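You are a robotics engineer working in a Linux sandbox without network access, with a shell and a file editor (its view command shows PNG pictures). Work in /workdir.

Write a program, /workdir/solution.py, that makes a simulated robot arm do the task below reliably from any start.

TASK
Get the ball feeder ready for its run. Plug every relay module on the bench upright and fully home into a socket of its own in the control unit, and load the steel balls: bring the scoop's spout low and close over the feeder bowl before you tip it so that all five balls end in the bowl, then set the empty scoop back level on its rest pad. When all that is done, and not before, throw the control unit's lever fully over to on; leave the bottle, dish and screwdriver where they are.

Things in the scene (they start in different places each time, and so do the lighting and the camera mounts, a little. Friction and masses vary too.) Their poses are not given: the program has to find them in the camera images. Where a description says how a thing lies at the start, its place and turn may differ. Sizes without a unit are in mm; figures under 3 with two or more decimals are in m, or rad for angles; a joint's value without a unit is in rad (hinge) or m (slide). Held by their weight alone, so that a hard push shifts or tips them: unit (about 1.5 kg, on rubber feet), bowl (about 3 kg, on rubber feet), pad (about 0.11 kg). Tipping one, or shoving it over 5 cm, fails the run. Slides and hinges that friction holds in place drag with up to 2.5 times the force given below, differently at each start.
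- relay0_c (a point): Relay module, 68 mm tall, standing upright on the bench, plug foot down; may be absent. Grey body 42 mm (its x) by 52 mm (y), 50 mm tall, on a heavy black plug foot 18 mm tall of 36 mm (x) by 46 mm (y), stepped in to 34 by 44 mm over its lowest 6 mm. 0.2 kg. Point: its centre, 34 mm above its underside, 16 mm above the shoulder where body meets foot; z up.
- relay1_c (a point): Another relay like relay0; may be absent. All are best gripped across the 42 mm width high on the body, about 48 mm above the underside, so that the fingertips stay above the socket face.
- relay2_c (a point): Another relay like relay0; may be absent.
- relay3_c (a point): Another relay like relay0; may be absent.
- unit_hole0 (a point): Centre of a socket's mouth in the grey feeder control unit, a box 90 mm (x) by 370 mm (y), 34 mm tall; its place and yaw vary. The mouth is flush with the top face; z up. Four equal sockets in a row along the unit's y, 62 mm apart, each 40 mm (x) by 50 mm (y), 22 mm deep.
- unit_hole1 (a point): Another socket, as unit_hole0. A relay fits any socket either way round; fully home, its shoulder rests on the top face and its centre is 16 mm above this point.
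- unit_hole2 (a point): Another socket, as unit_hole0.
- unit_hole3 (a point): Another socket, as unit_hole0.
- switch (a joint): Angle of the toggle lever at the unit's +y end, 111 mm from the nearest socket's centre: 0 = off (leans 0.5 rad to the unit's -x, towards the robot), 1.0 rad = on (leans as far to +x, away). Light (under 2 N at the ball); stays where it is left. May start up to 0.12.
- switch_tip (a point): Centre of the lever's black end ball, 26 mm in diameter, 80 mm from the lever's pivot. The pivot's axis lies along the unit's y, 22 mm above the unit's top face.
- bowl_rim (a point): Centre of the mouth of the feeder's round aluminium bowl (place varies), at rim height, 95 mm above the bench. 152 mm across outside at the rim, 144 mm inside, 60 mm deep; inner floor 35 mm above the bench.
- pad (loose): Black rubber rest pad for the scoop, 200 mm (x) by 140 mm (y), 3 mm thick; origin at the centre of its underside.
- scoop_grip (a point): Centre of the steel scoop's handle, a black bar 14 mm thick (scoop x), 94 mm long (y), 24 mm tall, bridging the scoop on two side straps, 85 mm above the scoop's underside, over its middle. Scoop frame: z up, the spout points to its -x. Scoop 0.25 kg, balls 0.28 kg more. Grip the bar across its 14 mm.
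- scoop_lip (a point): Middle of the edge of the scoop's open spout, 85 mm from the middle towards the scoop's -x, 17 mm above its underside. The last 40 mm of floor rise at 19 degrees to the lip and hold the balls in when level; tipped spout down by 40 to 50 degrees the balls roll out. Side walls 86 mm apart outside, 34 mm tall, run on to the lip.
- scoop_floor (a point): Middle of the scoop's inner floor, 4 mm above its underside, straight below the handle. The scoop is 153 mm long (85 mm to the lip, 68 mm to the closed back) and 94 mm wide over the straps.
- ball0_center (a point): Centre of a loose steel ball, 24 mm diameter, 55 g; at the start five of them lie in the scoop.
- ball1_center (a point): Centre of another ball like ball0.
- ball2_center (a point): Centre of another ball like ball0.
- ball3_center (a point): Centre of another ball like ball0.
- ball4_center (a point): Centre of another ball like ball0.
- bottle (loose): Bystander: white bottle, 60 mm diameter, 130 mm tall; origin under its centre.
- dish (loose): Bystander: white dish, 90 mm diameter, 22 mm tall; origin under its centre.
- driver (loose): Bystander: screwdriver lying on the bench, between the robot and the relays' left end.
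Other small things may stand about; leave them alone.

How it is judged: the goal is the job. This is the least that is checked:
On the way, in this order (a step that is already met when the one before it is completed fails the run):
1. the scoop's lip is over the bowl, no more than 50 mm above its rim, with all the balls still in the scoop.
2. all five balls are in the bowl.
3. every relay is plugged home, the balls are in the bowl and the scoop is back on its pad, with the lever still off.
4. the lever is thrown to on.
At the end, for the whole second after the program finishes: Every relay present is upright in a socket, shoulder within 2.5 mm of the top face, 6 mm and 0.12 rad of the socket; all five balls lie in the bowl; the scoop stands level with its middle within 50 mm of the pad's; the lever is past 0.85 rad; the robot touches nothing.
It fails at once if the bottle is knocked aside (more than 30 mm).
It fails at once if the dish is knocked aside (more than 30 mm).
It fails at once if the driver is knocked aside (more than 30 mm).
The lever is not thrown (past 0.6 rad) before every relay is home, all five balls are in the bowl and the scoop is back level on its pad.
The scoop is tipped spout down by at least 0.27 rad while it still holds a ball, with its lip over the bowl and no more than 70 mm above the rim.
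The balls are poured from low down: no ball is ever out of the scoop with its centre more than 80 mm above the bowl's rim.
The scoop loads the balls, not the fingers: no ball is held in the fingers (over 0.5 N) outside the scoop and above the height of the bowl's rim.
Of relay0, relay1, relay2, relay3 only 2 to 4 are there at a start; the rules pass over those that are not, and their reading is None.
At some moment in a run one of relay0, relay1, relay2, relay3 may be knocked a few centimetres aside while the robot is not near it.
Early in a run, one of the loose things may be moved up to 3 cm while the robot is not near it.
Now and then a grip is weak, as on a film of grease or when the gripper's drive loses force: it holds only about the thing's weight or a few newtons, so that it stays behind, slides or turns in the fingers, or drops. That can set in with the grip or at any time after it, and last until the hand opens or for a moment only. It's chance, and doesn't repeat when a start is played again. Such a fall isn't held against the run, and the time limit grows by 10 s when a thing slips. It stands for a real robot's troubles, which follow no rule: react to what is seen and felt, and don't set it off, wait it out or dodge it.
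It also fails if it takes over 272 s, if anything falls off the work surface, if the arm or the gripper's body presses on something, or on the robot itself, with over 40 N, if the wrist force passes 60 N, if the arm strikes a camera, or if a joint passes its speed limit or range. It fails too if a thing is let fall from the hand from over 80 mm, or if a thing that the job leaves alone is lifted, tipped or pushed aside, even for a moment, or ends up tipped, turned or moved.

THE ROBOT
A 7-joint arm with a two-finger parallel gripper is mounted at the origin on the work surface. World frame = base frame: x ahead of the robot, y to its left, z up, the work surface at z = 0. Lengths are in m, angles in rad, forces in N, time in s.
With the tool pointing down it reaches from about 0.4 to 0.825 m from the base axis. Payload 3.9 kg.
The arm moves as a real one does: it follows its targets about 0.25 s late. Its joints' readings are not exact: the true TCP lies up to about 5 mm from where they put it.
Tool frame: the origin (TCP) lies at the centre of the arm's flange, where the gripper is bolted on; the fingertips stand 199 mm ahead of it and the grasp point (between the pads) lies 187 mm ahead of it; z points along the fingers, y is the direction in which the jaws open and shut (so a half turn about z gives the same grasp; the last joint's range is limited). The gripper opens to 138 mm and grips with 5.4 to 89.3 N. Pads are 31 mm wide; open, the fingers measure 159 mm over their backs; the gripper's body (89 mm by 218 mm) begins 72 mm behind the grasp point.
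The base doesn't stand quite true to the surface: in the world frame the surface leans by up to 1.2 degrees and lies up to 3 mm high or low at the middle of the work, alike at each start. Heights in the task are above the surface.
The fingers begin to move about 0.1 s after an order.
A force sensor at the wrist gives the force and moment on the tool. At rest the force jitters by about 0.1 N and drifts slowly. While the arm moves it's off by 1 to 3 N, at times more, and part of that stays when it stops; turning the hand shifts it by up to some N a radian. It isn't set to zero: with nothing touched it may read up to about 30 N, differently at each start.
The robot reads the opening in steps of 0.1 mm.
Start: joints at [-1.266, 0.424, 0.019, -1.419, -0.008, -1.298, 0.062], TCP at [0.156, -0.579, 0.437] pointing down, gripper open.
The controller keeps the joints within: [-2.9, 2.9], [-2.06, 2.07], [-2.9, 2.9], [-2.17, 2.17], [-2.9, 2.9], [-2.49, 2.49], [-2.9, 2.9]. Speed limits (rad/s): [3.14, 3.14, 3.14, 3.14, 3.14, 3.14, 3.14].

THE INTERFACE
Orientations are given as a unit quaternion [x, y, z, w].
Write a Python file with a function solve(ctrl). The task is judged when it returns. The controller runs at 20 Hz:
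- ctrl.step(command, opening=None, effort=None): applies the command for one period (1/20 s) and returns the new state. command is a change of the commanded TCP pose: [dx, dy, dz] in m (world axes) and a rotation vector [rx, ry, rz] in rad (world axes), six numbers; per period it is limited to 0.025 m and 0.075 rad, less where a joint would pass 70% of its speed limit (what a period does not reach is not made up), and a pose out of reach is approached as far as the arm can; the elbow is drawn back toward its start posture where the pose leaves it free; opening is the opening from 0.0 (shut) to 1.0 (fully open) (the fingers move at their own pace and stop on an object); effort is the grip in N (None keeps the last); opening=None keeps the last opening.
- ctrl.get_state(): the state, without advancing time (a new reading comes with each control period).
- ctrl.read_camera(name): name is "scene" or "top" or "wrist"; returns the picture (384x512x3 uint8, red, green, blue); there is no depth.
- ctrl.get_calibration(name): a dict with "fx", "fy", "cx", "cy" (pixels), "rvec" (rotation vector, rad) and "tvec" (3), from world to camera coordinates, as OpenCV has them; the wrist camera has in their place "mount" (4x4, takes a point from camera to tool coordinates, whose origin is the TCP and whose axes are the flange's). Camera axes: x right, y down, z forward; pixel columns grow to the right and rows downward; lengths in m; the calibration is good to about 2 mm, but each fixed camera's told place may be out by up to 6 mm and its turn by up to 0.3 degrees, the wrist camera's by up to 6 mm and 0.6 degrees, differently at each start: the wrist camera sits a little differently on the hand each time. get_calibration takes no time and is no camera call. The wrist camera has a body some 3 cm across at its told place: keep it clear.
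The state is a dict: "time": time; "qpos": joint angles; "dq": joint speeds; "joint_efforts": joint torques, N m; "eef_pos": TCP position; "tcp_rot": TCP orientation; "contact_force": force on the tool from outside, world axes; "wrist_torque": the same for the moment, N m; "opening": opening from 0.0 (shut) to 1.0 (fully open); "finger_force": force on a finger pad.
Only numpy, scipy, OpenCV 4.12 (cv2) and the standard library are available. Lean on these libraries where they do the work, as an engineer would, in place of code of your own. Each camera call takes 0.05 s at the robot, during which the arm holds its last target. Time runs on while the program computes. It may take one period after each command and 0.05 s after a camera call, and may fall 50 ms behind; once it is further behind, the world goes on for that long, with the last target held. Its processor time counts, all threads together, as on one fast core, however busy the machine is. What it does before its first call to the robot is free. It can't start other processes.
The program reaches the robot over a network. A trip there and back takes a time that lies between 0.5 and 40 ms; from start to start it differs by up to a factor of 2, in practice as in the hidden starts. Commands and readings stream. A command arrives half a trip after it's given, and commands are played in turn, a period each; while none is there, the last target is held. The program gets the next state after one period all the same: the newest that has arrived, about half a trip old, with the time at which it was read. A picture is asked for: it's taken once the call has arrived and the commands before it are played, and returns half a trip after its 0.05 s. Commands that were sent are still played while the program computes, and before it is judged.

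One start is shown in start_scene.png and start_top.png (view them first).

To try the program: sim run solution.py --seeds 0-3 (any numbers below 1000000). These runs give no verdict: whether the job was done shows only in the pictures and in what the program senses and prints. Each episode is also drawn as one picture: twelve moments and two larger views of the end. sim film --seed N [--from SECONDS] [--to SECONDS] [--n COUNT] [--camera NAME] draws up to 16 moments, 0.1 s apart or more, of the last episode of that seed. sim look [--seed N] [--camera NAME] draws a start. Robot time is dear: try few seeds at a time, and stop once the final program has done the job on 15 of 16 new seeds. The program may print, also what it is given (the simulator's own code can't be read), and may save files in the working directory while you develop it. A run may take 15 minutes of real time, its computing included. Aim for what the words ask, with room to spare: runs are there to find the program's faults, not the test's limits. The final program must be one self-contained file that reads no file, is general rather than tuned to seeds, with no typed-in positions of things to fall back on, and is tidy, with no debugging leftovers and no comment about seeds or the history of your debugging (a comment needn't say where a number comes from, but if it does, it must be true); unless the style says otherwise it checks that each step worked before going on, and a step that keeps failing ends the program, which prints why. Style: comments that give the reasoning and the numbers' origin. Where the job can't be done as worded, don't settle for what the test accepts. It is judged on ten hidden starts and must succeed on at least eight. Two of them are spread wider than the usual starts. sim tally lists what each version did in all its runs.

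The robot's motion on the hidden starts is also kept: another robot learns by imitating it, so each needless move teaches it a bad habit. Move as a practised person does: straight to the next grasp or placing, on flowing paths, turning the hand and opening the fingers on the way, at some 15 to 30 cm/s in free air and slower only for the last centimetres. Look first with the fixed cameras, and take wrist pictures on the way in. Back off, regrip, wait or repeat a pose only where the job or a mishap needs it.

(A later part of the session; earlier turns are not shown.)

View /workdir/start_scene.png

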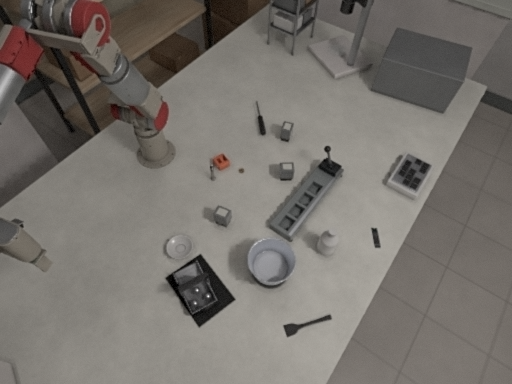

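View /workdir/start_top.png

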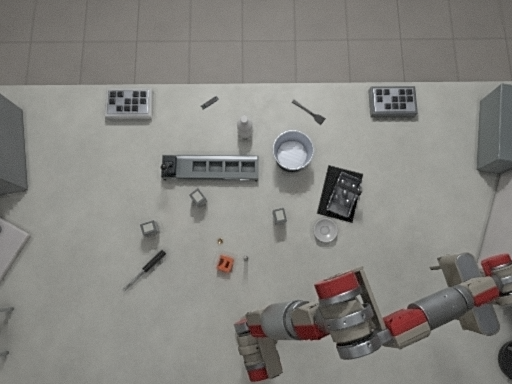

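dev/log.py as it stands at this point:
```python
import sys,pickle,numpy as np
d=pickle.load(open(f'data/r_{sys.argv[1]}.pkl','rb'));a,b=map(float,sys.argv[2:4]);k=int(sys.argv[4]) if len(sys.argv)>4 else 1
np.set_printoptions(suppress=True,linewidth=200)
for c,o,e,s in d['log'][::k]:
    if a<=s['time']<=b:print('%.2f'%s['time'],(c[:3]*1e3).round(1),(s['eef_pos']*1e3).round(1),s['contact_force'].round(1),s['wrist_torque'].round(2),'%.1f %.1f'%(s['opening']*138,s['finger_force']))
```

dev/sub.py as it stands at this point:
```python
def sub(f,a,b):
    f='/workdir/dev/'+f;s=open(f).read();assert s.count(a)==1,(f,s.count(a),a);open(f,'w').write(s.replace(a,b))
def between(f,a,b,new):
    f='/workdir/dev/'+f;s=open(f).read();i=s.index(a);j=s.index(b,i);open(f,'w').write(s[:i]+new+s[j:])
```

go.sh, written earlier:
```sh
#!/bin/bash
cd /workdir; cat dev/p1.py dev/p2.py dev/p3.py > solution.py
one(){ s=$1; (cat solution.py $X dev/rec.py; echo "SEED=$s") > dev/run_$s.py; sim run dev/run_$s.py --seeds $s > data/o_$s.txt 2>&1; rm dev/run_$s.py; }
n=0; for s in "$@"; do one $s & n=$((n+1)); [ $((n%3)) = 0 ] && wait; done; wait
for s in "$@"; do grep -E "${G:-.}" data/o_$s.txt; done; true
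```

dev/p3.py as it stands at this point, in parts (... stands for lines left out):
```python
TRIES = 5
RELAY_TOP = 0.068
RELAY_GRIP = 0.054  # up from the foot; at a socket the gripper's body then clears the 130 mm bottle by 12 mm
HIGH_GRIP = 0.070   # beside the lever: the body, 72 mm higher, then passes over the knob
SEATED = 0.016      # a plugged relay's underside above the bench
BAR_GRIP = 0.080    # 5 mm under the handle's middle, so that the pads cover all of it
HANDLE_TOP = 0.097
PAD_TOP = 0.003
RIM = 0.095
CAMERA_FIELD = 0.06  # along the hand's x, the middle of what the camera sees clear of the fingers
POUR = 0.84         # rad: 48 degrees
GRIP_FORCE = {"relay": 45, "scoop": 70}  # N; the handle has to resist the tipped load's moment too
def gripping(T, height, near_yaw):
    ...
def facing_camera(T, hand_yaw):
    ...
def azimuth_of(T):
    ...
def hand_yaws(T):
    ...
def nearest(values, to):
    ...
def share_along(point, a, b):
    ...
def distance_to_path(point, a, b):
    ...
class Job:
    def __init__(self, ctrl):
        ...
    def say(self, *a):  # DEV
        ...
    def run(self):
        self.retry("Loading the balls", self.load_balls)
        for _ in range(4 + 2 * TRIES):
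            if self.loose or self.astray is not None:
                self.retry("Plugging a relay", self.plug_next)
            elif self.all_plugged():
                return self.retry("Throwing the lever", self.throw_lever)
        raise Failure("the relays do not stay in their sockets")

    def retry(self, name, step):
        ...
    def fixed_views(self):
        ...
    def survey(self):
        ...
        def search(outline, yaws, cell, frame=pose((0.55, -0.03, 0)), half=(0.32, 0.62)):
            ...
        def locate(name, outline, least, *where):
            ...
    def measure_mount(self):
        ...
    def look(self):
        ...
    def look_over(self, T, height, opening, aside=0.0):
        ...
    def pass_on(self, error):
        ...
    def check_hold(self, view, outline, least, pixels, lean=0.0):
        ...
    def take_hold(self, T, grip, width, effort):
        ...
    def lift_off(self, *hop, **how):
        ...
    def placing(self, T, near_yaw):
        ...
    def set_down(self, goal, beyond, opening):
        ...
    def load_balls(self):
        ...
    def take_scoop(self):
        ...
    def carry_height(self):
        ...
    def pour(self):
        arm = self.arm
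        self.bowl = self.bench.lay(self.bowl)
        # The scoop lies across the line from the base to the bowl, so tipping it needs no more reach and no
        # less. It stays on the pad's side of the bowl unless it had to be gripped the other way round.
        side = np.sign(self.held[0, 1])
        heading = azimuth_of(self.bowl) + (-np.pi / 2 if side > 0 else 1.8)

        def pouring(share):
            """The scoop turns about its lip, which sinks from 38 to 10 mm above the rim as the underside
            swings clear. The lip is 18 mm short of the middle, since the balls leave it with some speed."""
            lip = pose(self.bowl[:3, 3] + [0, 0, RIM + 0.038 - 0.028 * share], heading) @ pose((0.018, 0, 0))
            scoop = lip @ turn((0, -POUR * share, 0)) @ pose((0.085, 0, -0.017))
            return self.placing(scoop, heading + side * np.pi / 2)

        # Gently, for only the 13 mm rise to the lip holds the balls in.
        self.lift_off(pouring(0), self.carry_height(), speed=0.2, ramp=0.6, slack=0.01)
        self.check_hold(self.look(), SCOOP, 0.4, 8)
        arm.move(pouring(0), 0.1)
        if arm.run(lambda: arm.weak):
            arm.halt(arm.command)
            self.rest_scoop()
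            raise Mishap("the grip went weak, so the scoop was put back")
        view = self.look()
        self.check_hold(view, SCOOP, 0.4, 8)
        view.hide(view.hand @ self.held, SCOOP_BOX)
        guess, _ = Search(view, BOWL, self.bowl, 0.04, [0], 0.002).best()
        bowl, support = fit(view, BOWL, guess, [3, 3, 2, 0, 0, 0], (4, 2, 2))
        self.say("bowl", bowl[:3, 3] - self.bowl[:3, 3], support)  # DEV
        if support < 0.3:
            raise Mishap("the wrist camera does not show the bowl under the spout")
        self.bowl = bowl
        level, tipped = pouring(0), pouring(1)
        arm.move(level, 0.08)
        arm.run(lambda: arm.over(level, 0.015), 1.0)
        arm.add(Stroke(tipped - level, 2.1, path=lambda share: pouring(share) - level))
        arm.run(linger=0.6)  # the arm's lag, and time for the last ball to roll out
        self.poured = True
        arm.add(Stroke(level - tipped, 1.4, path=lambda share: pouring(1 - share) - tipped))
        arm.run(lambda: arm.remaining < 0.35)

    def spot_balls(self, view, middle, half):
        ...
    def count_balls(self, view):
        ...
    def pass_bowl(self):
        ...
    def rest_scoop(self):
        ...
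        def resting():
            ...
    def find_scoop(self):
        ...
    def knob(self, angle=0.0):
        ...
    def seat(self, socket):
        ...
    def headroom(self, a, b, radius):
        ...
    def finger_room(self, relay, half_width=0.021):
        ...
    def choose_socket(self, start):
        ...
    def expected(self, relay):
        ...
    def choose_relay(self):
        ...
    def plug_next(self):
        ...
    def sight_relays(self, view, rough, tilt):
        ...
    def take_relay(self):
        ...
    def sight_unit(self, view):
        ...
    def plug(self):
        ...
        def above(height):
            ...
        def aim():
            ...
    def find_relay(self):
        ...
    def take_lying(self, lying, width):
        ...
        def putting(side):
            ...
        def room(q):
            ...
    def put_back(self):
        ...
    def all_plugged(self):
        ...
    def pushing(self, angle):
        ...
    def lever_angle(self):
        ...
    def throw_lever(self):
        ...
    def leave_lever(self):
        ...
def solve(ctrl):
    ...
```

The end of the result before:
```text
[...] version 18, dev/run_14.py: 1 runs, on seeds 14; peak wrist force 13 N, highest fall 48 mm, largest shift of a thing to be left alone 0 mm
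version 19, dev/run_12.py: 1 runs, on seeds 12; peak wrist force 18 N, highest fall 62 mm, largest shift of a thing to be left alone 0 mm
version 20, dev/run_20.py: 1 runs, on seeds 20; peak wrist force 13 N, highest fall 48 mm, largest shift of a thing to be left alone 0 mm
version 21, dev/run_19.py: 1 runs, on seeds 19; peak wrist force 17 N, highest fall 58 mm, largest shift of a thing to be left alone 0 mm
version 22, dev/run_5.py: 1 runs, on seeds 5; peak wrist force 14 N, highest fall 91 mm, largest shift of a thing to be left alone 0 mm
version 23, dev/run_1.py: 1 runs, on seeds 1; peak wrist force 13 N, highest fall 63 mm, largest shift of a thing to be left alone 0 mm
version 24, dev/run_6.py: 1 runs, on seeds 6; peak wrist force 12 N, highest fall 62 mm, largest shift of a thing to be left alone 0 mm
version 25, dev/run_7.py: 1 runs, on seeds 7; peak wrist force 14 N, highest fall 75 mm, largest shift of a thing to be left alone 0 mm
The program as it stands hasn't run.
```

```bash
cd /workdir; cat data/o_5.txt | cut -c1-220; tail -5 data/o_7.txt | cut -c1-400; sim --help 2>&1 | head -30; sim tally --help 2>&1 | head
```

```text
seed 5: ran (61.21 s, 1.3 s of it while the program computed)
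  peaks (forces smoothed over 0.04 s; joint_speed as a share of its limit): {'wrist_N': 13.85, 'joint_speed': 0.52}
  printed:
    0.28 pad 0.9707
    0.74 control unit 0.8032
    0.82 bowl 0.5228
    1.02 scoop 0.6015
    1.32 cand 0.8548 [0.316 0.321]
    1.32 cand 0.7655 [0.544 0.054]
    1.32 cand 0.744 [0.445 0.195]
    1.32 cand 0.7426 [0.484 0.114]
    1.32 cand 0.4745 [ 0.349 -0.252]
    1.32 survey [ 0.5021 -0.3168  0.2765] [ 0.4947 -0.3035  0.4884] [ 4.170e-01 -1.245e-01 -3.000e-04] [ 0.651   0.0785 -0.0284] [ 0.316   0.3201 -0.0488] [ 0.5419  0.0531 -1.1152] [ 0.4454  0.1932 -1.2908] [ 0.4847  0.1
    1.40 mount 1.0
    4.63 scoop [ 0.006   0.0012 -0.0007] 0.7011
    9.45 bowl [-0.002   0.0033  0.0002] 0.7869
    13.03 balls 3.0
    14.51 balls 3.0
    15.43 pad [0.0056 0.0004 0.    ] 1.0
    17.03 set [-0.0007 -0.0002  0.0004] [-0.3518  0.4684  6.0216]
    18.91 balls 5.0
    20.69   cand [-0.0049  0.0031  0.0061] 0.8753 0.881
    20.69   cand [-0.063   0.0636  0.0048] 0.7768 0.9178
    20.69   cand [ 0.0969  0.0035 -0.0068] 0.7303 0.5357
    20.74 relay [-0.0049  0.0031  0.0061] slack 0.0103 grip 0.054
    23.12 held [ 0.0003 -0.0008  0.2415] -0.0021 0.9792
    24.51 unit [-0.0017 -0.0002  0.0061] 0.006 0.8692 z 0.0114
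    25.48 unit [ 0.0002  0.0006 -0.0004] -0.0019 0.8549 z 0.011
    27.06 home [-0.0002  0.0004 -0.0022] [-0.9201  0.9427  5.4823]
    29.18   cand [ 0.001   0.0017 -0.0015] 0.9233 0.9643
    29.18   cand [-0.0405  0.0805 -0.0051] 0.7749 1.0
    29.18 relay [ 0.001   0.0017 -0.0015] slack 0.012 grip 0.054
    31.32 held [-0.0004 -0.0009  0.2424] 0.0016 0.9792
    32.90 unit [-0.0001 -0.0005  0.0006] 0.0001 0.8664 z 0.0116
    33.98 unit [-0.0002  0.001  -0.0015] -0.0029 0.8878 z 0.0101
    35.57 home [-0.0001  0.0005 -0.0012] [0.2073 1.5232 5.3941]
    37.64   cand [ 0.0015  0.0001 -0.0023] 0.9664 0.9643
    37.64 relay [ 0.0015  0.0001 -0.0023] slack 0.012 grip 0.054
    39.77 held [ 1.000e-04 -8.000e-04  2.422e-01] 0.0014 0.9375
    41.29 unit [0.     0.0003 0.0015] 0.0027 0.8424 z 0.0116
    42.38 unit [ 0.0002 -0.0002 -0.0014] -0.0002 0.8219 z 0.0102
    44.01 home [-0.0001  0.0005 -0.002 ] [-0.3657  0.6438  6.6031]
    46.59   cand [-0.0059 -0.0025 -0.004 ] 0.9319 0.9286
    46.59 relay [-0.0059 -0.0025 -0.004 ] slack 0.012 grip 0.054
    48.92 held [-0.0013 -0.0008  0.242 ] 0.0079 1.0
    50.90 unit [-0.0014 -0.0005 -0.0019] -0.0079 0.7604 z 0.0083
    51.92 unit [0.0012 0.0005 0.0026] 0.0063 0.7879 z 0.0109
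    53.55 home [-0.0001  0.0003 -0.0037] [0.6771 0.1036 4.8584]
    55.01 final 0.0 [0.9317 0.8788]
    55.01 final 1.0 [0.9323 0.9058]
    55.01 final 2.0 [0.9199 0.9003]
    55.01 final 3.0 [0.9269 0.9   ]
    55.08 unit [-0.0061 -0.0038 -0.0034] -0.035 0.0 z 0.0075
    Throwing the lever: the wrist camera does not show the control unit.
    55.16 unit [-0.0033  0.0007 -0.0043] -0.0117 0.806 z 0.0066
    55.16 lever 0.0284 0.783
    59.83 unit [ 0.0031 -0.0008  0.0013] 0.0097 0.8841 z 0.0079
    59.83 lever 0.9897 0.7754
    The feeder is ready.
seed 5 drawn, picture: /workdir/pics/film_44_5.png
1 run
    50.38 sides [0.0001 0.     0.    ] 0.7073
    50.38 lever 0.9859 0.9697
    The feeder is ready.
seed 7 drawn, picture: /workdir/pics/film_48_7.png
1 run
usage: sim [-h] {run,look,film,tally} ...

positional arguments:
  {run,look,film,tally}

options:
  -h, --help            show this help message and exit
usage: sim tally [-h] [program]

positional arguments:
  program

options:
  -h, --help  show this help message and exit
```

```bash
cd /workdir; sim film --seed 5 --from 10.4 --to 11.9 --n 16 --camera scene; sim tally solution.py | tail -3; python3 dev/log.py 5 9.4 13 3
```

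```text
picture: /workdir/pics/part_1_5.png
version 24, dev/run_6.py: 1 runs, on seeds 6; peak wrist force 12 N, highest fall 62 mm, largest shift of a thing to be left alone 0 mm
version 25, dev/run_7.py: 1 runs, on seeds 7; peak wrist force 14 N, highest fall 75 mm, largest shift of a thing to be left alone 0 mm
The program as it stands hasn't run.
9.50 [0.  0.1 0. ] [ 398.4 -223.3  385.9] [  3.1 -17.5  -8.2] [-1.15 -0.27  0.11] 13.7 69.9
9.65 [0.3 2.5 0.4] [ 396.3 -223.   383.8] [  3.4 -17.   -8. ] [-1.13 -0.24  0.09] 13.7 69.9
9.80 [1.1 5.6 0.8] [ 395.6 -221.4  382.8] [  3.5 -17.   -8.5] [-1.09 -0.31  0.1 ] 13.7 69.9
9.95 [1.8 6.3 0.5] [ 395.9 -216.   383.7] [  3.5 -16.9  -9.1] [-1.14 -0.42  0.1 ] 13.7 69.9
10.10 [ 1.9  6.4 -0. ] [ 398.7 -202.   385.5] [  3.1 -16.   -8.1] [-0.93 -0.35  0.13] 13.7 69.9
10.25 [ 1.9  6.4 -0.5] [ 404.7 -182.6  386.6] [  3.  -17.5  -9.2] [-0.84 -0.41  0.19] 13.7 69.9
10.40 [ 1.9  6.4 -1. ] [ 411.8 -161.2  386.6] [  3.6 -15.2  -8.5] [-0.49 -0.58  0.23] 13.7 69.9
10.55 [ 1.9  6.4 -1.5] [ 416.3 -142.4  387.1] [  3.  -16.3  -8.6] [-0.54 -0.5   0.23] 13.7 69.9
10.70 [ 1.8  6.3 -2.1] [ 421.7 -123.1  385.1] [  2.4 -16.2  -8.4] [-0.35 -0.52  0.26] 13.7 69.9
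10.85 [ 1.8  6.2 -2.6] [ 427.6 -104.   380.8] [  3.4 -16.3  -7.2] [-0.29 -0.58  0.33] 13.7 69.9
11.00 [ 1.8  6.1 -3. ] [433.5 -85.1 375.1] [  3.5 -15.9  -5.3] [-0.21 -0.6   0.37] 13.7 70.0
11.15 [ 1.7  5.8 -3.5] [439.2 -66.2 367.4] [  4.1 -15.7  -6.2] [-0.03 -0.65  0.39] 13.7 70.0
11.30 [ 1.1  3.9 -2.6] [444.8 -47.9 358.3] [  3.2 -14.8  -6.6] [ 0.14 -0.69  0.43] 13.7 70.0
11.45 [ 0.3  1.  -0.8] [449.3 -31.6 348.4] [  3.  -15.3  -5.9] [ 0.26 -0.72  0.47] 13.7 70.0
11.60 [0. 0. 0.] [451.6 -20.8 340.7] [  3.5 -14.7  -6.2] [ 0.37 -0.75  0.48] 13.7 70.0
11.75 [0. 0. 0.] [452.6 -15.5 336.2] [  2.9 -15.9  -6.7] [ 0.41 -0.73  0.51] 13.7 70.0
11.90 [0. 0. 0.] [453.  -13.1 334.2] [  3.2 -16.1  -6.4] [ 0.43 -0.76  0.52] 13.7 70.0
12.05 [0. 0. 0.] [452.9 -13.1 333.6] [  3.6 -15.5  -6.3] [ 0.44 -0.77  0.52] 13.7 70.0
12.20 [-0.  -0.1  0.1] [452.7 -13.6 333.5] [  3.8 -15.7  -6.2] [ 0.45 -0.79  0.53] 13.7 70.0
12.35 [-0.9 -3.3  2.3] [452.5 -14.  333.6] [  3.4 -15.4  -6.4] [ 0.45 -0.78  0.52] 13.7 70.0
12.50 [-2.4 -8.4  5.1] [452.4 -15.9 333.9] [  3.9 -15.3  -6.6] [ 0.44 -0.79  0.54] 13.7 70.0
12.65 [ -3.1 -10.7   4.8] [449.9 -27.2 341.5] [  3.9 -15.5  -6.4] [ 0.35 -0.79  0.5 ] 13.7 70.0
12.80 [ -3.2 -11.    3.3] [443.4 -50.7 354.5] [  4.2 -15.6  -5.4] [ 0.13 -0.74  0.48] 13.7 70.0
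12.95 [ -3.3 -11.2   1.8] [434.2 -80.8 366.9] [  3.6 -16.6  -6.4] [-0.12 -0.7   0.42] 13.7 70.0
```

View /workdir/pics/part_1_5.png

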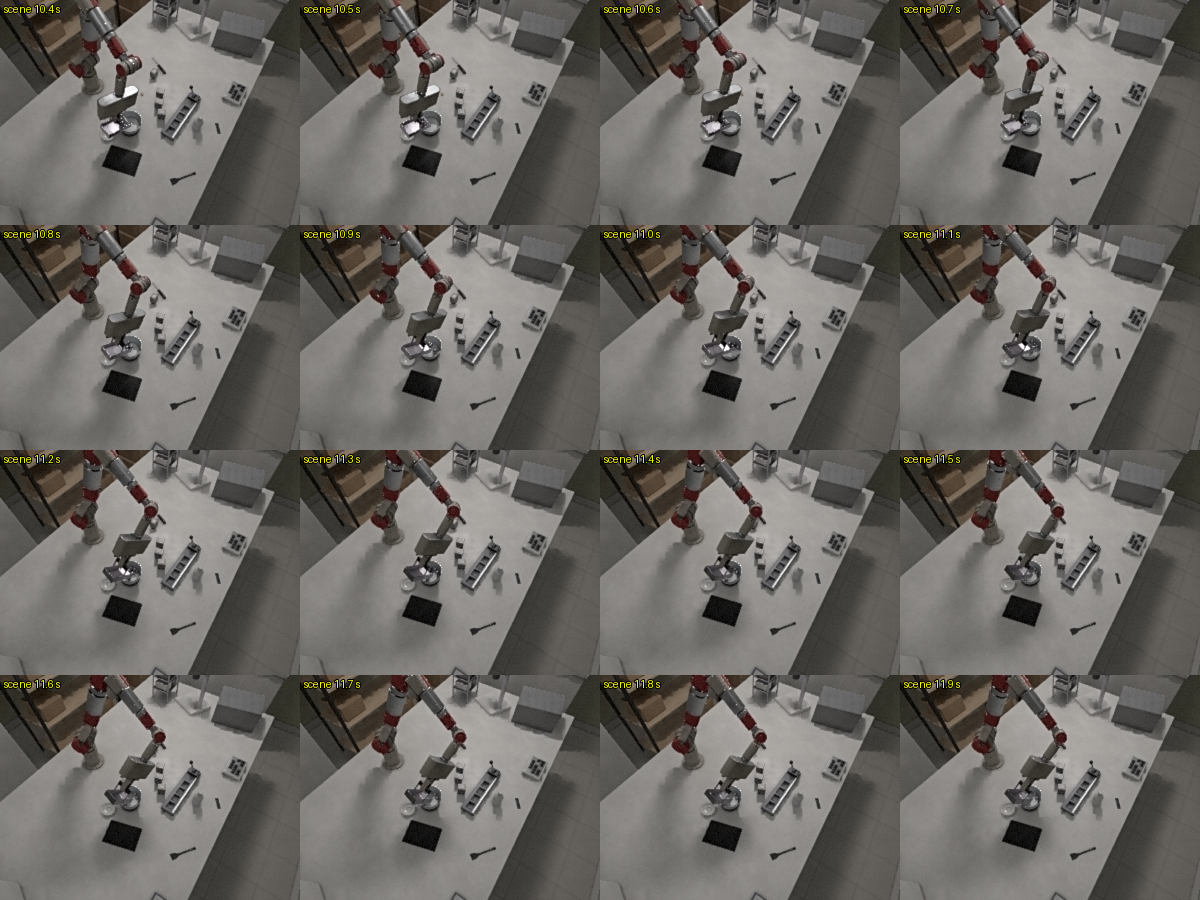

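```bash
cd /workdir/dev; python3 - <<'E'
from sub import *
between('p3.py','            """The scoop turns about its lip','            scoop = lip @','''            """The scoop turns about its lip, which sinks from 36 mm above the rim down to it as the underside
            swings clear, leaving that some 9 mm. The balls go at about half way and so fall some 70 mm. The
            lip is 18 mm short of the middle, since they leave it with some speed."""
            height = RIM + 0.001 + 0.035 * (1 - share) ** 2
            lip = pose(self.bowl[:3, 3] + [0, 0, height], heading) @ pose((0.018, 0, 0))
''')
E
cat > only_balls.py <<'E'

Job.run = lambda self: self.retry("Loading the balls", self.load_balls)
E
cd ..; X=dev/only_balls.py G="seed|peaks|bowl|set |balls|Load|Stop" dev/go.sh 5 7 6; sim tally | tail -4; python3 dev/log.py 5 9.4 13 3
```

```text
seed 5: ran (19.91 s, 1.23 s of it while the program computed)
  peaks (forces smoothed over 0.04 s; joint_speed as a share of its limit): {'wrist_N': 10.71, 'joint_speed': 0.43}
    0.88 bowl 0.5228
    9.49 bowl [-0.002   0.0035 -0.0005] 0.6667
    16.93 set [-0.0006 -0.0001  0.0005] [-0.9273  0.4284  5.9498]
    18.60 balls 5.0
seed 5 drawn, picture: /workdir/pics/film_51_5.png
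seed 7: ran (18.66 s, 1.07 s of it while the program computed)
  peaks (forces smoothed over 0.04 s; joint_speed as a share of its limit): {'wrist_N': 8.62, 'joint_speed': 0.42}
    0.71 bowl 0.5151
    8.22 bowl [-0.0004  0.0004  0.0001] 0.4634
    15.33 set [-0.0004  0.0004  0.0005] [-0.7852  0.8147  6.2341]
    17.35 balls 5.0
seed 7 drawn, picture: /workdir/pics/film_52_7.png
seed 6: ran (19.9 s, 1.19 s of it while the program computed)
  peaks (forces smoothed over 0.04 s; joint_speed as a share of its limit): {'wrist_N': 9.14, 'joint_speed': 0.45}
    0.79 bowl 0.3929
    9.21 bowl [-0.0037  0.0025  0.0024] 0.7214
    16.52 set [-0.0001  0.0001  0.0006] [-0.6647 -0.4802  5.6559]
    18.59 balls 5.0
seed 6 drawn, picture: /workdir/pics/film_50_6.png
version 26, dev/run_7.py: 1 runs, on seeds 7; peak wrist force 9 N, highest fall 80 mm, largest shift of a thing to be left alone 0 mm
version 27, dev/run_6.py: 1 runs, on seeds 6; peak wrist force 9 N, highest fall 39 mm, largest shift of a thing to be left alone 0 mm
version 28, dev/run_5.py: 1 runs, on seeds 5; peak wrist force 11 N, highest fall 68 mm, largest shift of a thing to be left alone 0 mm
The program as it stands hasn't run.
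9.54 [ 0.   0.1 -0. ] [ 398.5 -223.4  384.1] [  3.2 -17.4  -8.5] [-1.14 -0.27  0.1 ] 13.7 69.9
9.69 [ 0.3  2.6 -0.1] [ 396.4 -223.1  381.7] [  3.4 -16.9  -8. ] [-1.13 -0.25  0.09] 13.7 69.9
9.84 [ 1.2  5.6 -0.2] [ 395.7 -221.2  380.3] [  3.  -16.8  -8.3] [-1.12 -0.28  0.13] 13.7 69.9
9.99 [ 1.8  6.3 -0.5] [ 395.9 -215.9  379.5] [  3.9 -17.   -8.4] [-1.12 -0.36  0.1 ] 13.7 69.9
10.14 [ 1.9  6.4 -0.8] [ 398.7 -201.9  378.7] [  3.8 -16.   -8.3] [-0.92 -0.37  0.13] 13.7 69.9
10.29 [ 1.9  6.4 -1.1] [ 404.8 -182.2  377.2] [  2.8 -16.9  -9.4] [-0.85 -0.45  0.17] 13.7 69.9
10.44 [ 1.9  6.4 -1.4] [ 411.1 -161.1  375.6] [  2.8 -14.5  -8.6] [-0.5  -0.5   0.22] 13.7 69.9
10.59 [ 1.9  6.4 -1.7] [ 416.3 -142.5  374.6] [  3.5 -16.8  -8.3] [-0.56 -0.55  0.25] 13.7 69.9
10.74 [ 1.8  6.3 -2. ] [ 421.9 -123.   370.6] [  3.7 -15.3  -8.6] [-0.34 -0.57  0.29] 13.7 69.9
10.89 [ 1.8  6.2 -2.3] [ 427.8 -103.9  365.7] [  3.  -16.7  -7.8] [-0.3  -0.6   0.32] 13.7 69.9
11.04 [ 1.8  6.1 -2.6] [433.8 -84.9 359.9] [  3.6 -15.9  -4.9] [-0.2  -0.64  0.37] 13.7 70.0
11.19 [ 1.7  5.8 -2.9] [439.4 -66.1 352.8] [  3.7 -16.1  -5.9] [-0.04 -0.66  0.4 ] 13.7 70.0
11.34 [ 1.1  3.9 -2.1] [444.4 -47.9 344.3] [  3.5 -15.9  -6.2] [ 0.12 -0.7   0.44] 13.7 70.0
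11.49 [ 0.3  1.  -0.6] [447.7 -31.8 335.2] [  3.2 -15.   -6.2] [ 0.27 -0.73  0.47] 13.7 70.0
11.64 [0. 0. 0.] [449.5 -21.3 328.5] [  2.8 -15.5  -5.8] [ 0.36 -0.66  0.43] 13.7 70.0
11.79 [0. 0. 0.] [452.1 -15.8 325.7] [  2.8 -15.9  -6.3] [ 0.4  -0.74  0.53] 13.7 70.0
11.94 [0. 0. 0.] [453.1 -13.6 324.5] [  3.6 -15.5  -6.5] [ 0.44 -0.77  0.52] 13.7 70.0
12.09 [0. 0. 0.] [453.6 -12.5 324. ] [  3.7 -15.5  -6.3] [ 0.45 -0.78  0.53] 13.7 70.0
12.24 [-0.  -0.1  0.1] [453.7 -12.6 324. ] [  3.7 -15.7  -5.9] [ 0.43 -0.79  0.53] 13.7 70.0
12.39 [-0.9 -3.3  1.8] [453.5 -13.3 324.2] [  3.6 -15.8  -6.3] [ 0.45 -0.78  0.53] 13.7 70.0
12.54 [-2.4 -8.4  4.2] [453.6 -15.3 324.4] [  3.6 -16.   -7. ] [ 0.43 -0.75  0.54] 13.7 70.0
12.69 [ -3.1 -10.7   4.3] [452.  -26.6 331.4] [  3.6 -15.   -6.5] [ 0.37 -0.76  0.49] 13.7 70.0
12.84 [ -3.2 -11.    3.4] [446.7 -50.  343.5] [  4.  -14.6  -6.1] [ 0.17 -0.74  0.46] 13.7 70.0
12.99 [ -3.3 -11.2   2.4] [437.4 -80.4 354.7] [  2.7 -15.6  -6.1] [-0.11 -0.73  0.44] 13.7 70.0
```

```bash
cd /workdir; sim film --seed 7 --from 8.6 --to 10.1 --n 16 --camera wrist;  python3 dev/log.py 7 8.2 10.6 2
```

View /workdir/pics/part_2_7.png

```text
picture: /workdir/pics/part_2_7.png
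8.32 [0.2 0.4 0. ] [ 368.6 -278.2  384.7] [  3.3 -12.4  -4.2] [-0.19 -0.22 -0.17] 13.7 70.0
8.42 [0.8 2.  0. ] [ 366.6 -277.7  382.7] [  3.3 -11.8  -4.2] [-0.19 -0.18 -0.17] 13.7 70.0
8.52 [ 1.7  4.  -0. ] [ 365.  -277.7  381.5] [  3.8 -11.7  -3.8] [-0.14 -0.26 -0.16] 13.7 70.0
8.62 [ 2.5  5.6 -0.2] [ 363.8 -277.5  380.9] [  3.4 -12.1  -3.4] [-0.19 -0.22 -0.17] 13.7 70.0
8.72 [ 2.7  6.  -0.5] [ 364.1 -274.7  380.5] [  2.2 -15.   -4.7] [-0.51  0.01 -0.16] 13.7 70.0
8.82 [ 2.7  6.  -0.7] [ 368.8 -265.4  380. ] [  3.4 -12.   -4.1] [-0.09 -0.28 -0.16] 13.7 70.0
8.92 [ 2.8  6.1 -0.9] [ 374.2 -255.1  379.4] [  4.3 -13.4  -4.6] [-0.08 -0.42 -0.15] 13.7 70.0
9.02 [ 2.8  6.1 -1.1] [ 379.5 -243.6  378.3] [  3.6 -11.8  -3.9] [ 0.06 -0.34 -0.12] 13.7 70.0
9.12 [ 2.8  6.1 -1.3] [ 385.2 -231.3  377.2] [  3.9 -12.7  -5.3] [ 0.12 -0.35 -0.14] 13.7 70.0
9.22 [ 2.8  6.1 -1.5] [ 391.2 -218.2  376.7] [  4.4 -12.9  -5.9] [ 0.21 -0.44 -0.1 ] 13.7 70.0
9.32 [ 2.8  6.1 -1.7] [ 397.8 -204.1  375.8] [  4.6 -11.5  -3.3] [ 0.38 -0.44 -0.1 ] 13.7 70.0
9.42 [ 2.7  6.  -1.9] [ 403.1 -192.4  373.6] [  2.9 -12.6  -2.5] [ 0.31 -0.41 -0.1 ] 13.7 70.0
9.52 [ 2.7  6.  -2.1] [ 409.  -180.   370.5] [  3.5 -12.3  -1.8] [ 0.44 -0.47 -0.1 ] 13.7 70.0
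9.62 [ 2.7  5.9 -2.3] [ 414.5 -168.1  367. ] [  3.3 -11.3  -1.1] [ 0.53 -0.46 -0.08] 13.7 70.0
9.72 [ 2.6  5.8 -2.5] [ 420.1 -156.1  363. ] [  3.8 -12.4  -1.8] [ 0.58 -0.51 -0.06] 13.7 70.0
9.82 [ 2.6  5.7 -2.7] [ 425.6 -144.3  358.6] [  3.9 -12.8  -1.8] [ 0.67 -0.55 -0.05] 13.7 70.0
9.92 [ 2.5  5.5 -2.9] [ 431.1 -132.6  353.7] [  4.2 -12.8  -1.6] [ 0.74 -0.6  -0.05] 13.7 70.0
10.02 [ 2.   4.4 -2.5] [ 436.3 -121.   348.3] [  4.1 -11.2  -1.9] [ 0.79 -0.62 -0.03] 13.7 70.0
10.12 [ 1.2  2.7 -1.6] [ 440.9 -109.6  342.1] [  4.4 -11.9  -2.5] [ 0.92 -0.66 -0.02] 13.7 70.0
10.22 [ 0.4  1.  -0.6] [444.4 -99.7 336.2] [  3.2 -11.4  -2.5] [ 0.97 -0.66 -0.02] 13.7 70.0
10.32 [ 0.   0.1 -0. ] [446.8 -92.2 331.4] [  3.7 -11.7  -2.2] [ 1.   -0.72 -0.01] 13.7 70.0
10.42 [0. 0. 0.] [448.5 -87.4 328.1] [  2.9 -12.1  -1.7] [ 1.06 -0.68 -0.05] 13.7 70.0
10.52 [0. 0. 0.] [450.7 -84.6 326.6] [  3.9 -12.   -1.8] [ 1.07 -0.74  0.02] 13.7 70.0
```

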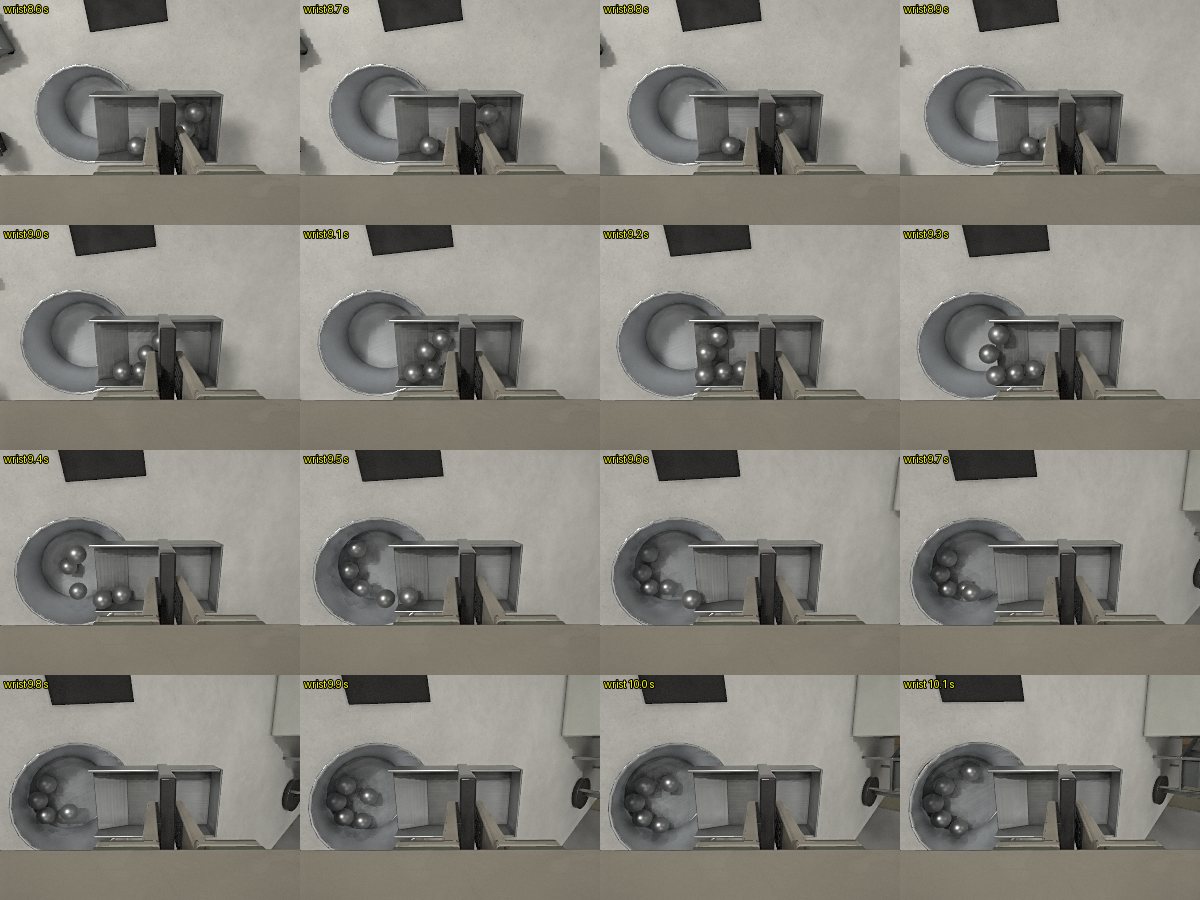

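```bash
cd /workdir/dev; python3 - <<'E'
from sub import *
sub('p3.py','sinks from 36 mm above','sinks from 32 mm above')
sub('p3.py','leaving that some 9 mm','leaving that some 8 mm')
sub('p3.py','0.001 + 0.035 * (1','0.001 + 0.031 * (1')
sub('p3.py','Stroke(tipped - level, 2.1,','Stroke(tipped - level, 1.7,')
E
cat > drops.py <<'E'

DROPS={1:[(2,0.25)],3:[(2,1.1)],8:[(2,2.9)],9:[(1,0.3)],10:[(1,9.3)],11:[(1,11.5)]}
E
cd ..; X="dev/drops.py dev/drop.py" G="seed|peaks|INDUCED|match|found|lying|home|set |lever|Plug|Load|Throw|Stop|rror|slid|balls|weak|ready|line" dev/go.sh 1 3 8; sim tally | tail -4
```

```text
seed 1: ran (48.78 s, 3.2 s of it while the program computed)
  peaks (forces smoothed over 0.04 s; joint_speed as a share of its limit): {'wrist_N': 58.4, 'joint_speed': 0.5}
    15.17 set [-0.0006  0.0004  0.0003] [-1.5322  0.8224  5.7287]
    16.99 balls 5.0
    INDUCED DROP at 19.82 [0.417 0.095 0.243]
    The grip went weak: gripping afresh.
    Plugging a relay: the hand ran into something.
    The grip went weak: gripping afresh.
    Plugging a relay: it slipped out of the fingers.
    21.79    match 0.0 0.0 [0.4089 0.0948 0.0048] 0.0757 0.861 0.9762
    21.93    match 0.0 0.016 [0.4098 0.0956 0.0062] 0.0888 0.9007 0.9643
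    22.10    match 0.0 0.034 [0.4107 0.0963 0.0076] 0.101 0.7429 0.9524
    22.51    match 0.042 0.0 [0.4123 0.0969 0.0185] 0.0142 0.6771 0.8353
    22.88    match 0.042 0.034 [0.4132 0.0976 0.02  ] 0.031 0.6178 0.8588
    23.58    match 0.052 0.034 [0.4172 0.0938 0.0321] 0.0506 0.5744 0.7857
    31.46 home [-0.      0.0002 -0.0031] [-1.1868 -0.3234  6.6143]
    40.76 home [-0.0001  0.0004 -0.0024] [ 0.8536 -0.04    6.5786]
    42.77 lever -0.0202 0.5586
    47.40 lever 0.9925 0.8751
    The feeder is ready.
seed 1 drawn, picture: /workdir/pics/film_53_1.png
seed 3: ran (156.3 s, 10.95 s of it while the program computed)
  peaks (forces smoothed over 0.04 s; joint_speed as a share of its limit): {'wrist_N': 35.07, 'joint_speed': 0.72}
    15.51 set [-0.0006  0.0002  0.0002] [-1.1743  0.0777  6.3257]
    17.23 balls 5.0
    INDUCED DROP at 20.77 [0.47  0.114 0.344]
    Plugging a relay: it slipped out of the fingers.
    23.68    match 0.052 0.0 [ 0.6671  0.1357 -0.001 ] 0.0395 0.7297 0.7245
    23.68    match 0.052 0.0 [0.5115 0.0835 0.0037] 0.0603 0.6786 0.8265
    24.10    match 0.052 0.034 [0.5301 0.0873 0.0372] 0.0818 0.6067 0.7041
    26.52 lying [ 0.      0.0004 -0.0026] 0.5612 0.0
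    32.07 set [ 0.0005 -0.0001 -0.0014] [-1.9000e-03  5.5490e-01  1.1054e+01]
    34.85    match 0.042 0.0 [0.4274 0.1028 0.0069] 0.0185 0.7758 0.8
    35.22    match 0.042 0.034 [0.4342 0.1088 0.044 ] 0.0443 0.7583 0.8
    35.58    match 0.052 0.0 [0.4338 0.1136 0.0049] 0.0395 0.8507 0.7143
    35.95    match 0.052 0.034 [0.4293 0.1094 0.0444] 0.0168 0.7193 0.7551
    37.92 lying [-0.0017  0.0099  0.0036] 0.4824 0.5236
    Plugging a relay: the hand ran into something.
    41.09    match 0.0 0.0 [0.2807 0.1161 0.0034] 0.0869 0.4571 0.7037
    41.23    match 0.0 0.016 [0.2976 0.1176 0.0197] 0.0226 0.431 0.7636
    41.77    match 0.042 0.0 [0.4287 0.1035 0.0048] 0.081 0.759 0.7059
    42.17    match 0.042 0.034 [0.4372 0.1109 0.0391] 0.016 0.7894 0.8118
    42.98    match 0.052 0.034 [0.4368 0.1139 0.0278] 0.0644 0.7907 0.8061
    45.00 lying [ 0.0015 -0.003   0.0016] 0.1647 0.5236
    Plugging a relay: the jaws shut to 26 mm instead of 42.
    49.19    match 0.042 0.0 [0.4236 0.1008 0.0026] 0.0341 0.8257 0.7765
    49.55    match 0.042 0.034 [0.4388 0.0976 0.0461] 0.0491 0.7983 0.7059
    49.92    match 0.052 0.0 [0.4332 0.1129 0.0079] 0.0971 0.849 0.7653
    49.92    match 0.052 0.0 [0.5221 0.1162 0.0049] 0.0353 0.7517 0.7143
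    50.30    match 0.052 0.034 [0.4332 0.1009 0.0381] 0.0394 0.7471 0.7653
    51.77 lying [ 0.0002  0.0035 -0.0023] 0.5102 0.5236
    59.12 set [ 0.0014  0.0016 -0.004 ] [ 0.1393 -1.7935  8.8419]
    61.29    match 0.0 0.0 [0.4426 0.1325 0.0075] 0.195 0.9115 0.9881
    61.45    match 0.0 0.016 [0.4438 0.1348 0.0094] 0.2325 0.879 0.9762
    61.59    match 0.0 0.034 [0.4448 0.137  0.0116] 0.2697 0.7518 0.9762
    61.95    match 0.042 0.0 [0.4253 0.1239 0.0179] 0.0287 0.6182 0.7412
    62.32    match 0.042 0.034 [0.425  0.1236 0.0195] 0.0221 0.587 0.7059
    71.10 home [0.0018 0.     0.0177] [-1.4436 -0.0612  7.304 ]
    71.92 home [0.0015 0.0003 0.0177] [-0.8109 -0.2265 12.6215]
    76.56 home [ 0.002  -0.0001  0.0177] [-0.4645  0.0908  5.2766]
    77.38 home [ 0.0019 -0.0001  0.0177] [-0.1406  0.24   13.7686]
    81.97 home [0.0003 0.0003 0.0172] [-1.3022 -0.2106  7.7227]
    82.78 home [0.0001 0.0004 0.0173] [-0.5365  0.1477 15.2737]
    Plugging a relay: the relay does not go into its socket.
    86.72 home [0.0017 0.0002 0.0173] [-1.0628 -0.3664  5.3377]
    87.55 home [0.0016 0.0002 0.0173] [-1.775   0.4725 13.5684]
    92.18 home [0.0001 0.0007 0.017 ] [-0.4549  1.0213  4.4695]
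    93.01 home [0.     0.0008 0.017 ] [-0.504  -0.1899 10.7967]
    97.79 home [0.     0.0003 0.0165] [-1.3114  0.3533 10.096 ]
    98.62 home [-0.0001  0.0005  0.0167] [-0.4972  0.8616 15.1652]
    Plugging a relay: the relay does not go into its socket.
    105.11 home [0.002  0.0001 0.0171] [-0.4458 -0.0885  5.906 ]
    105.93 home [0.0019 0.0001 0.0171] [-0.6252  0.5865 13.309 ]
    110.62 home [0.0012 0.0011 0.0168] [-0.4582 -0.0619  6.7269]
    111.44 home [0.0011 0.0012 0.0168] [-0.9251 -0.6075 14.6938]
    116.12 home [0.0004 0.0002 0.0168] [-0.2609  0.5566  6.3971]
    116.95 home [0.0003 0.0004 0.0168] [-1.0362 -0.0647 14.0296]
    Plugging a relay: the relay does not go into its socket.
    123.49 home [ 0.0021 -0.0003  0.0171] [-1.0925  0.0758  6.0316]
    124.31 home [ 0.002  -0.0002  0.0172] [-1.349   0.6594 13.2371]
    129.05 home [0.0004 0.0007 0.0164] [-1.6884  0.7204  8.4234]
    129.87 home [0.0002 0.0008 0.0165] [-0.8944  0.2021 17.1467]
    134.71 home [-0.0005  0.0005  0.0162] [-1.8666 -0.0268 10.3791]
    135.53 home [-0.0007  0.0007  0.0164] [-1.225   0.671  15.8127]
    Plugging a relay: the relay does not go into its socket.
    142.03 home [ 0.0021 -0.0003  0.0169] [-0.7458 -0.3277  4.896 ]
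    142.84 home [ 0.002  -0.0002  0.0169] [-1.1387 -0.1275 12.3814]
    147.48 home [0.0002 0.0001 0.0164] [-0.8189  0.3419  4.9122]
    148.30 home [0.0001 0.     0.0164] [-0.6574 -0.5316 11.8302]
    153.04 home [-0.0003 -0.0015  0.0157] [-0.465   0.7242  4.8015]
    153.86 home [-0.0006 -0.0009  0.0159] [ 0.4639 -0.0525 10.8663]
    Plugging a relay: the relay does not go into its socket.
    Stopped: Plugging a relay went wrong 5 times.
seed 3 drawn, picture: /workdir/pics/film_55_3.png
seed 8: ran (56.37 s, 3.16 s of it while the program computed)
  peaks (forces smoothed over 0.04 s; joint_speed as a share of its limit): {'wrist_N': 12.17, 'joint_speed': 0.45}
    14.57 set [-0.0005  0.0006  0.0004] [-0.8771  1.6823  5.596 ]
    16.33 balls 5.0
    INDUCED DROP at 23.30 [ 0.7   -0.039  0.346]
    Plugging a relay: it slipped out of the fingers.
    24.81    match 0.0 0.0 [6.989e-01 2.000e-04 2.260e-02] 0.2789 0.7924 0.7262
    24.95    match 0.0 0.016 [6.984e-01 6.000e-04 2.500e-02] 0.285 0.8118 0.7024
    25.10    match 0.0 0.034 [ 0.6923 -0.043   0.0331] 0.3945 0.7575 0.881
    26.22    match 0.052 0.0 [0.6873 0.0423 0.0057] 0.0386 0.7148 0.7051
    26.58    match 0.052 0.034 [ 0.6884 -0.0224  0.0557] 0.0288 0.6216 0.7245
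    33.58 home [0.0001 0.0009 0.0152] [-0.2817  1.025   4.512 ]
    34.41 home [0.0001 0.0009 0.0152] [-0.2233 -0.0434 10.6561]
    37.90 home [0.0002 0.0023 0.0048] [-0.8184  1.7859  6.4031]
    39.62 home [ 0.0011  0.0019 -0.0007] [-3.9638  1.3783  7.9627]
    48.47 home [-0.0002  0.0003 -0.0036] [-0.1153 -0.0821  6.1396]
    50.48 lever 0.0209 0.6313
    55.00 lever 0.998 0.8966
    The feeder is ready.
seed 8 drawn, picture: /workdir/pics/film_54_8.png
version 29, dev/run_1.py: 1 runs, on seeds 1; peak wrist force 58 N, highest fall 55 mm, largest shift of a thing to be left alone 0 mm
version 30, dev/run_8.py: 1 runs, on seeds 8; peak wrist force 12 N, highest fall 57 mm, largest shift of a thing to be left alone 0 mm
version 31, dev/run_3.py: 1 runs, on seeds 3; peak wrist force 35 N, highest fall 55 mm, largest shift of a thing to be left alone 0 mm
The program as it stands hasn't run.
```

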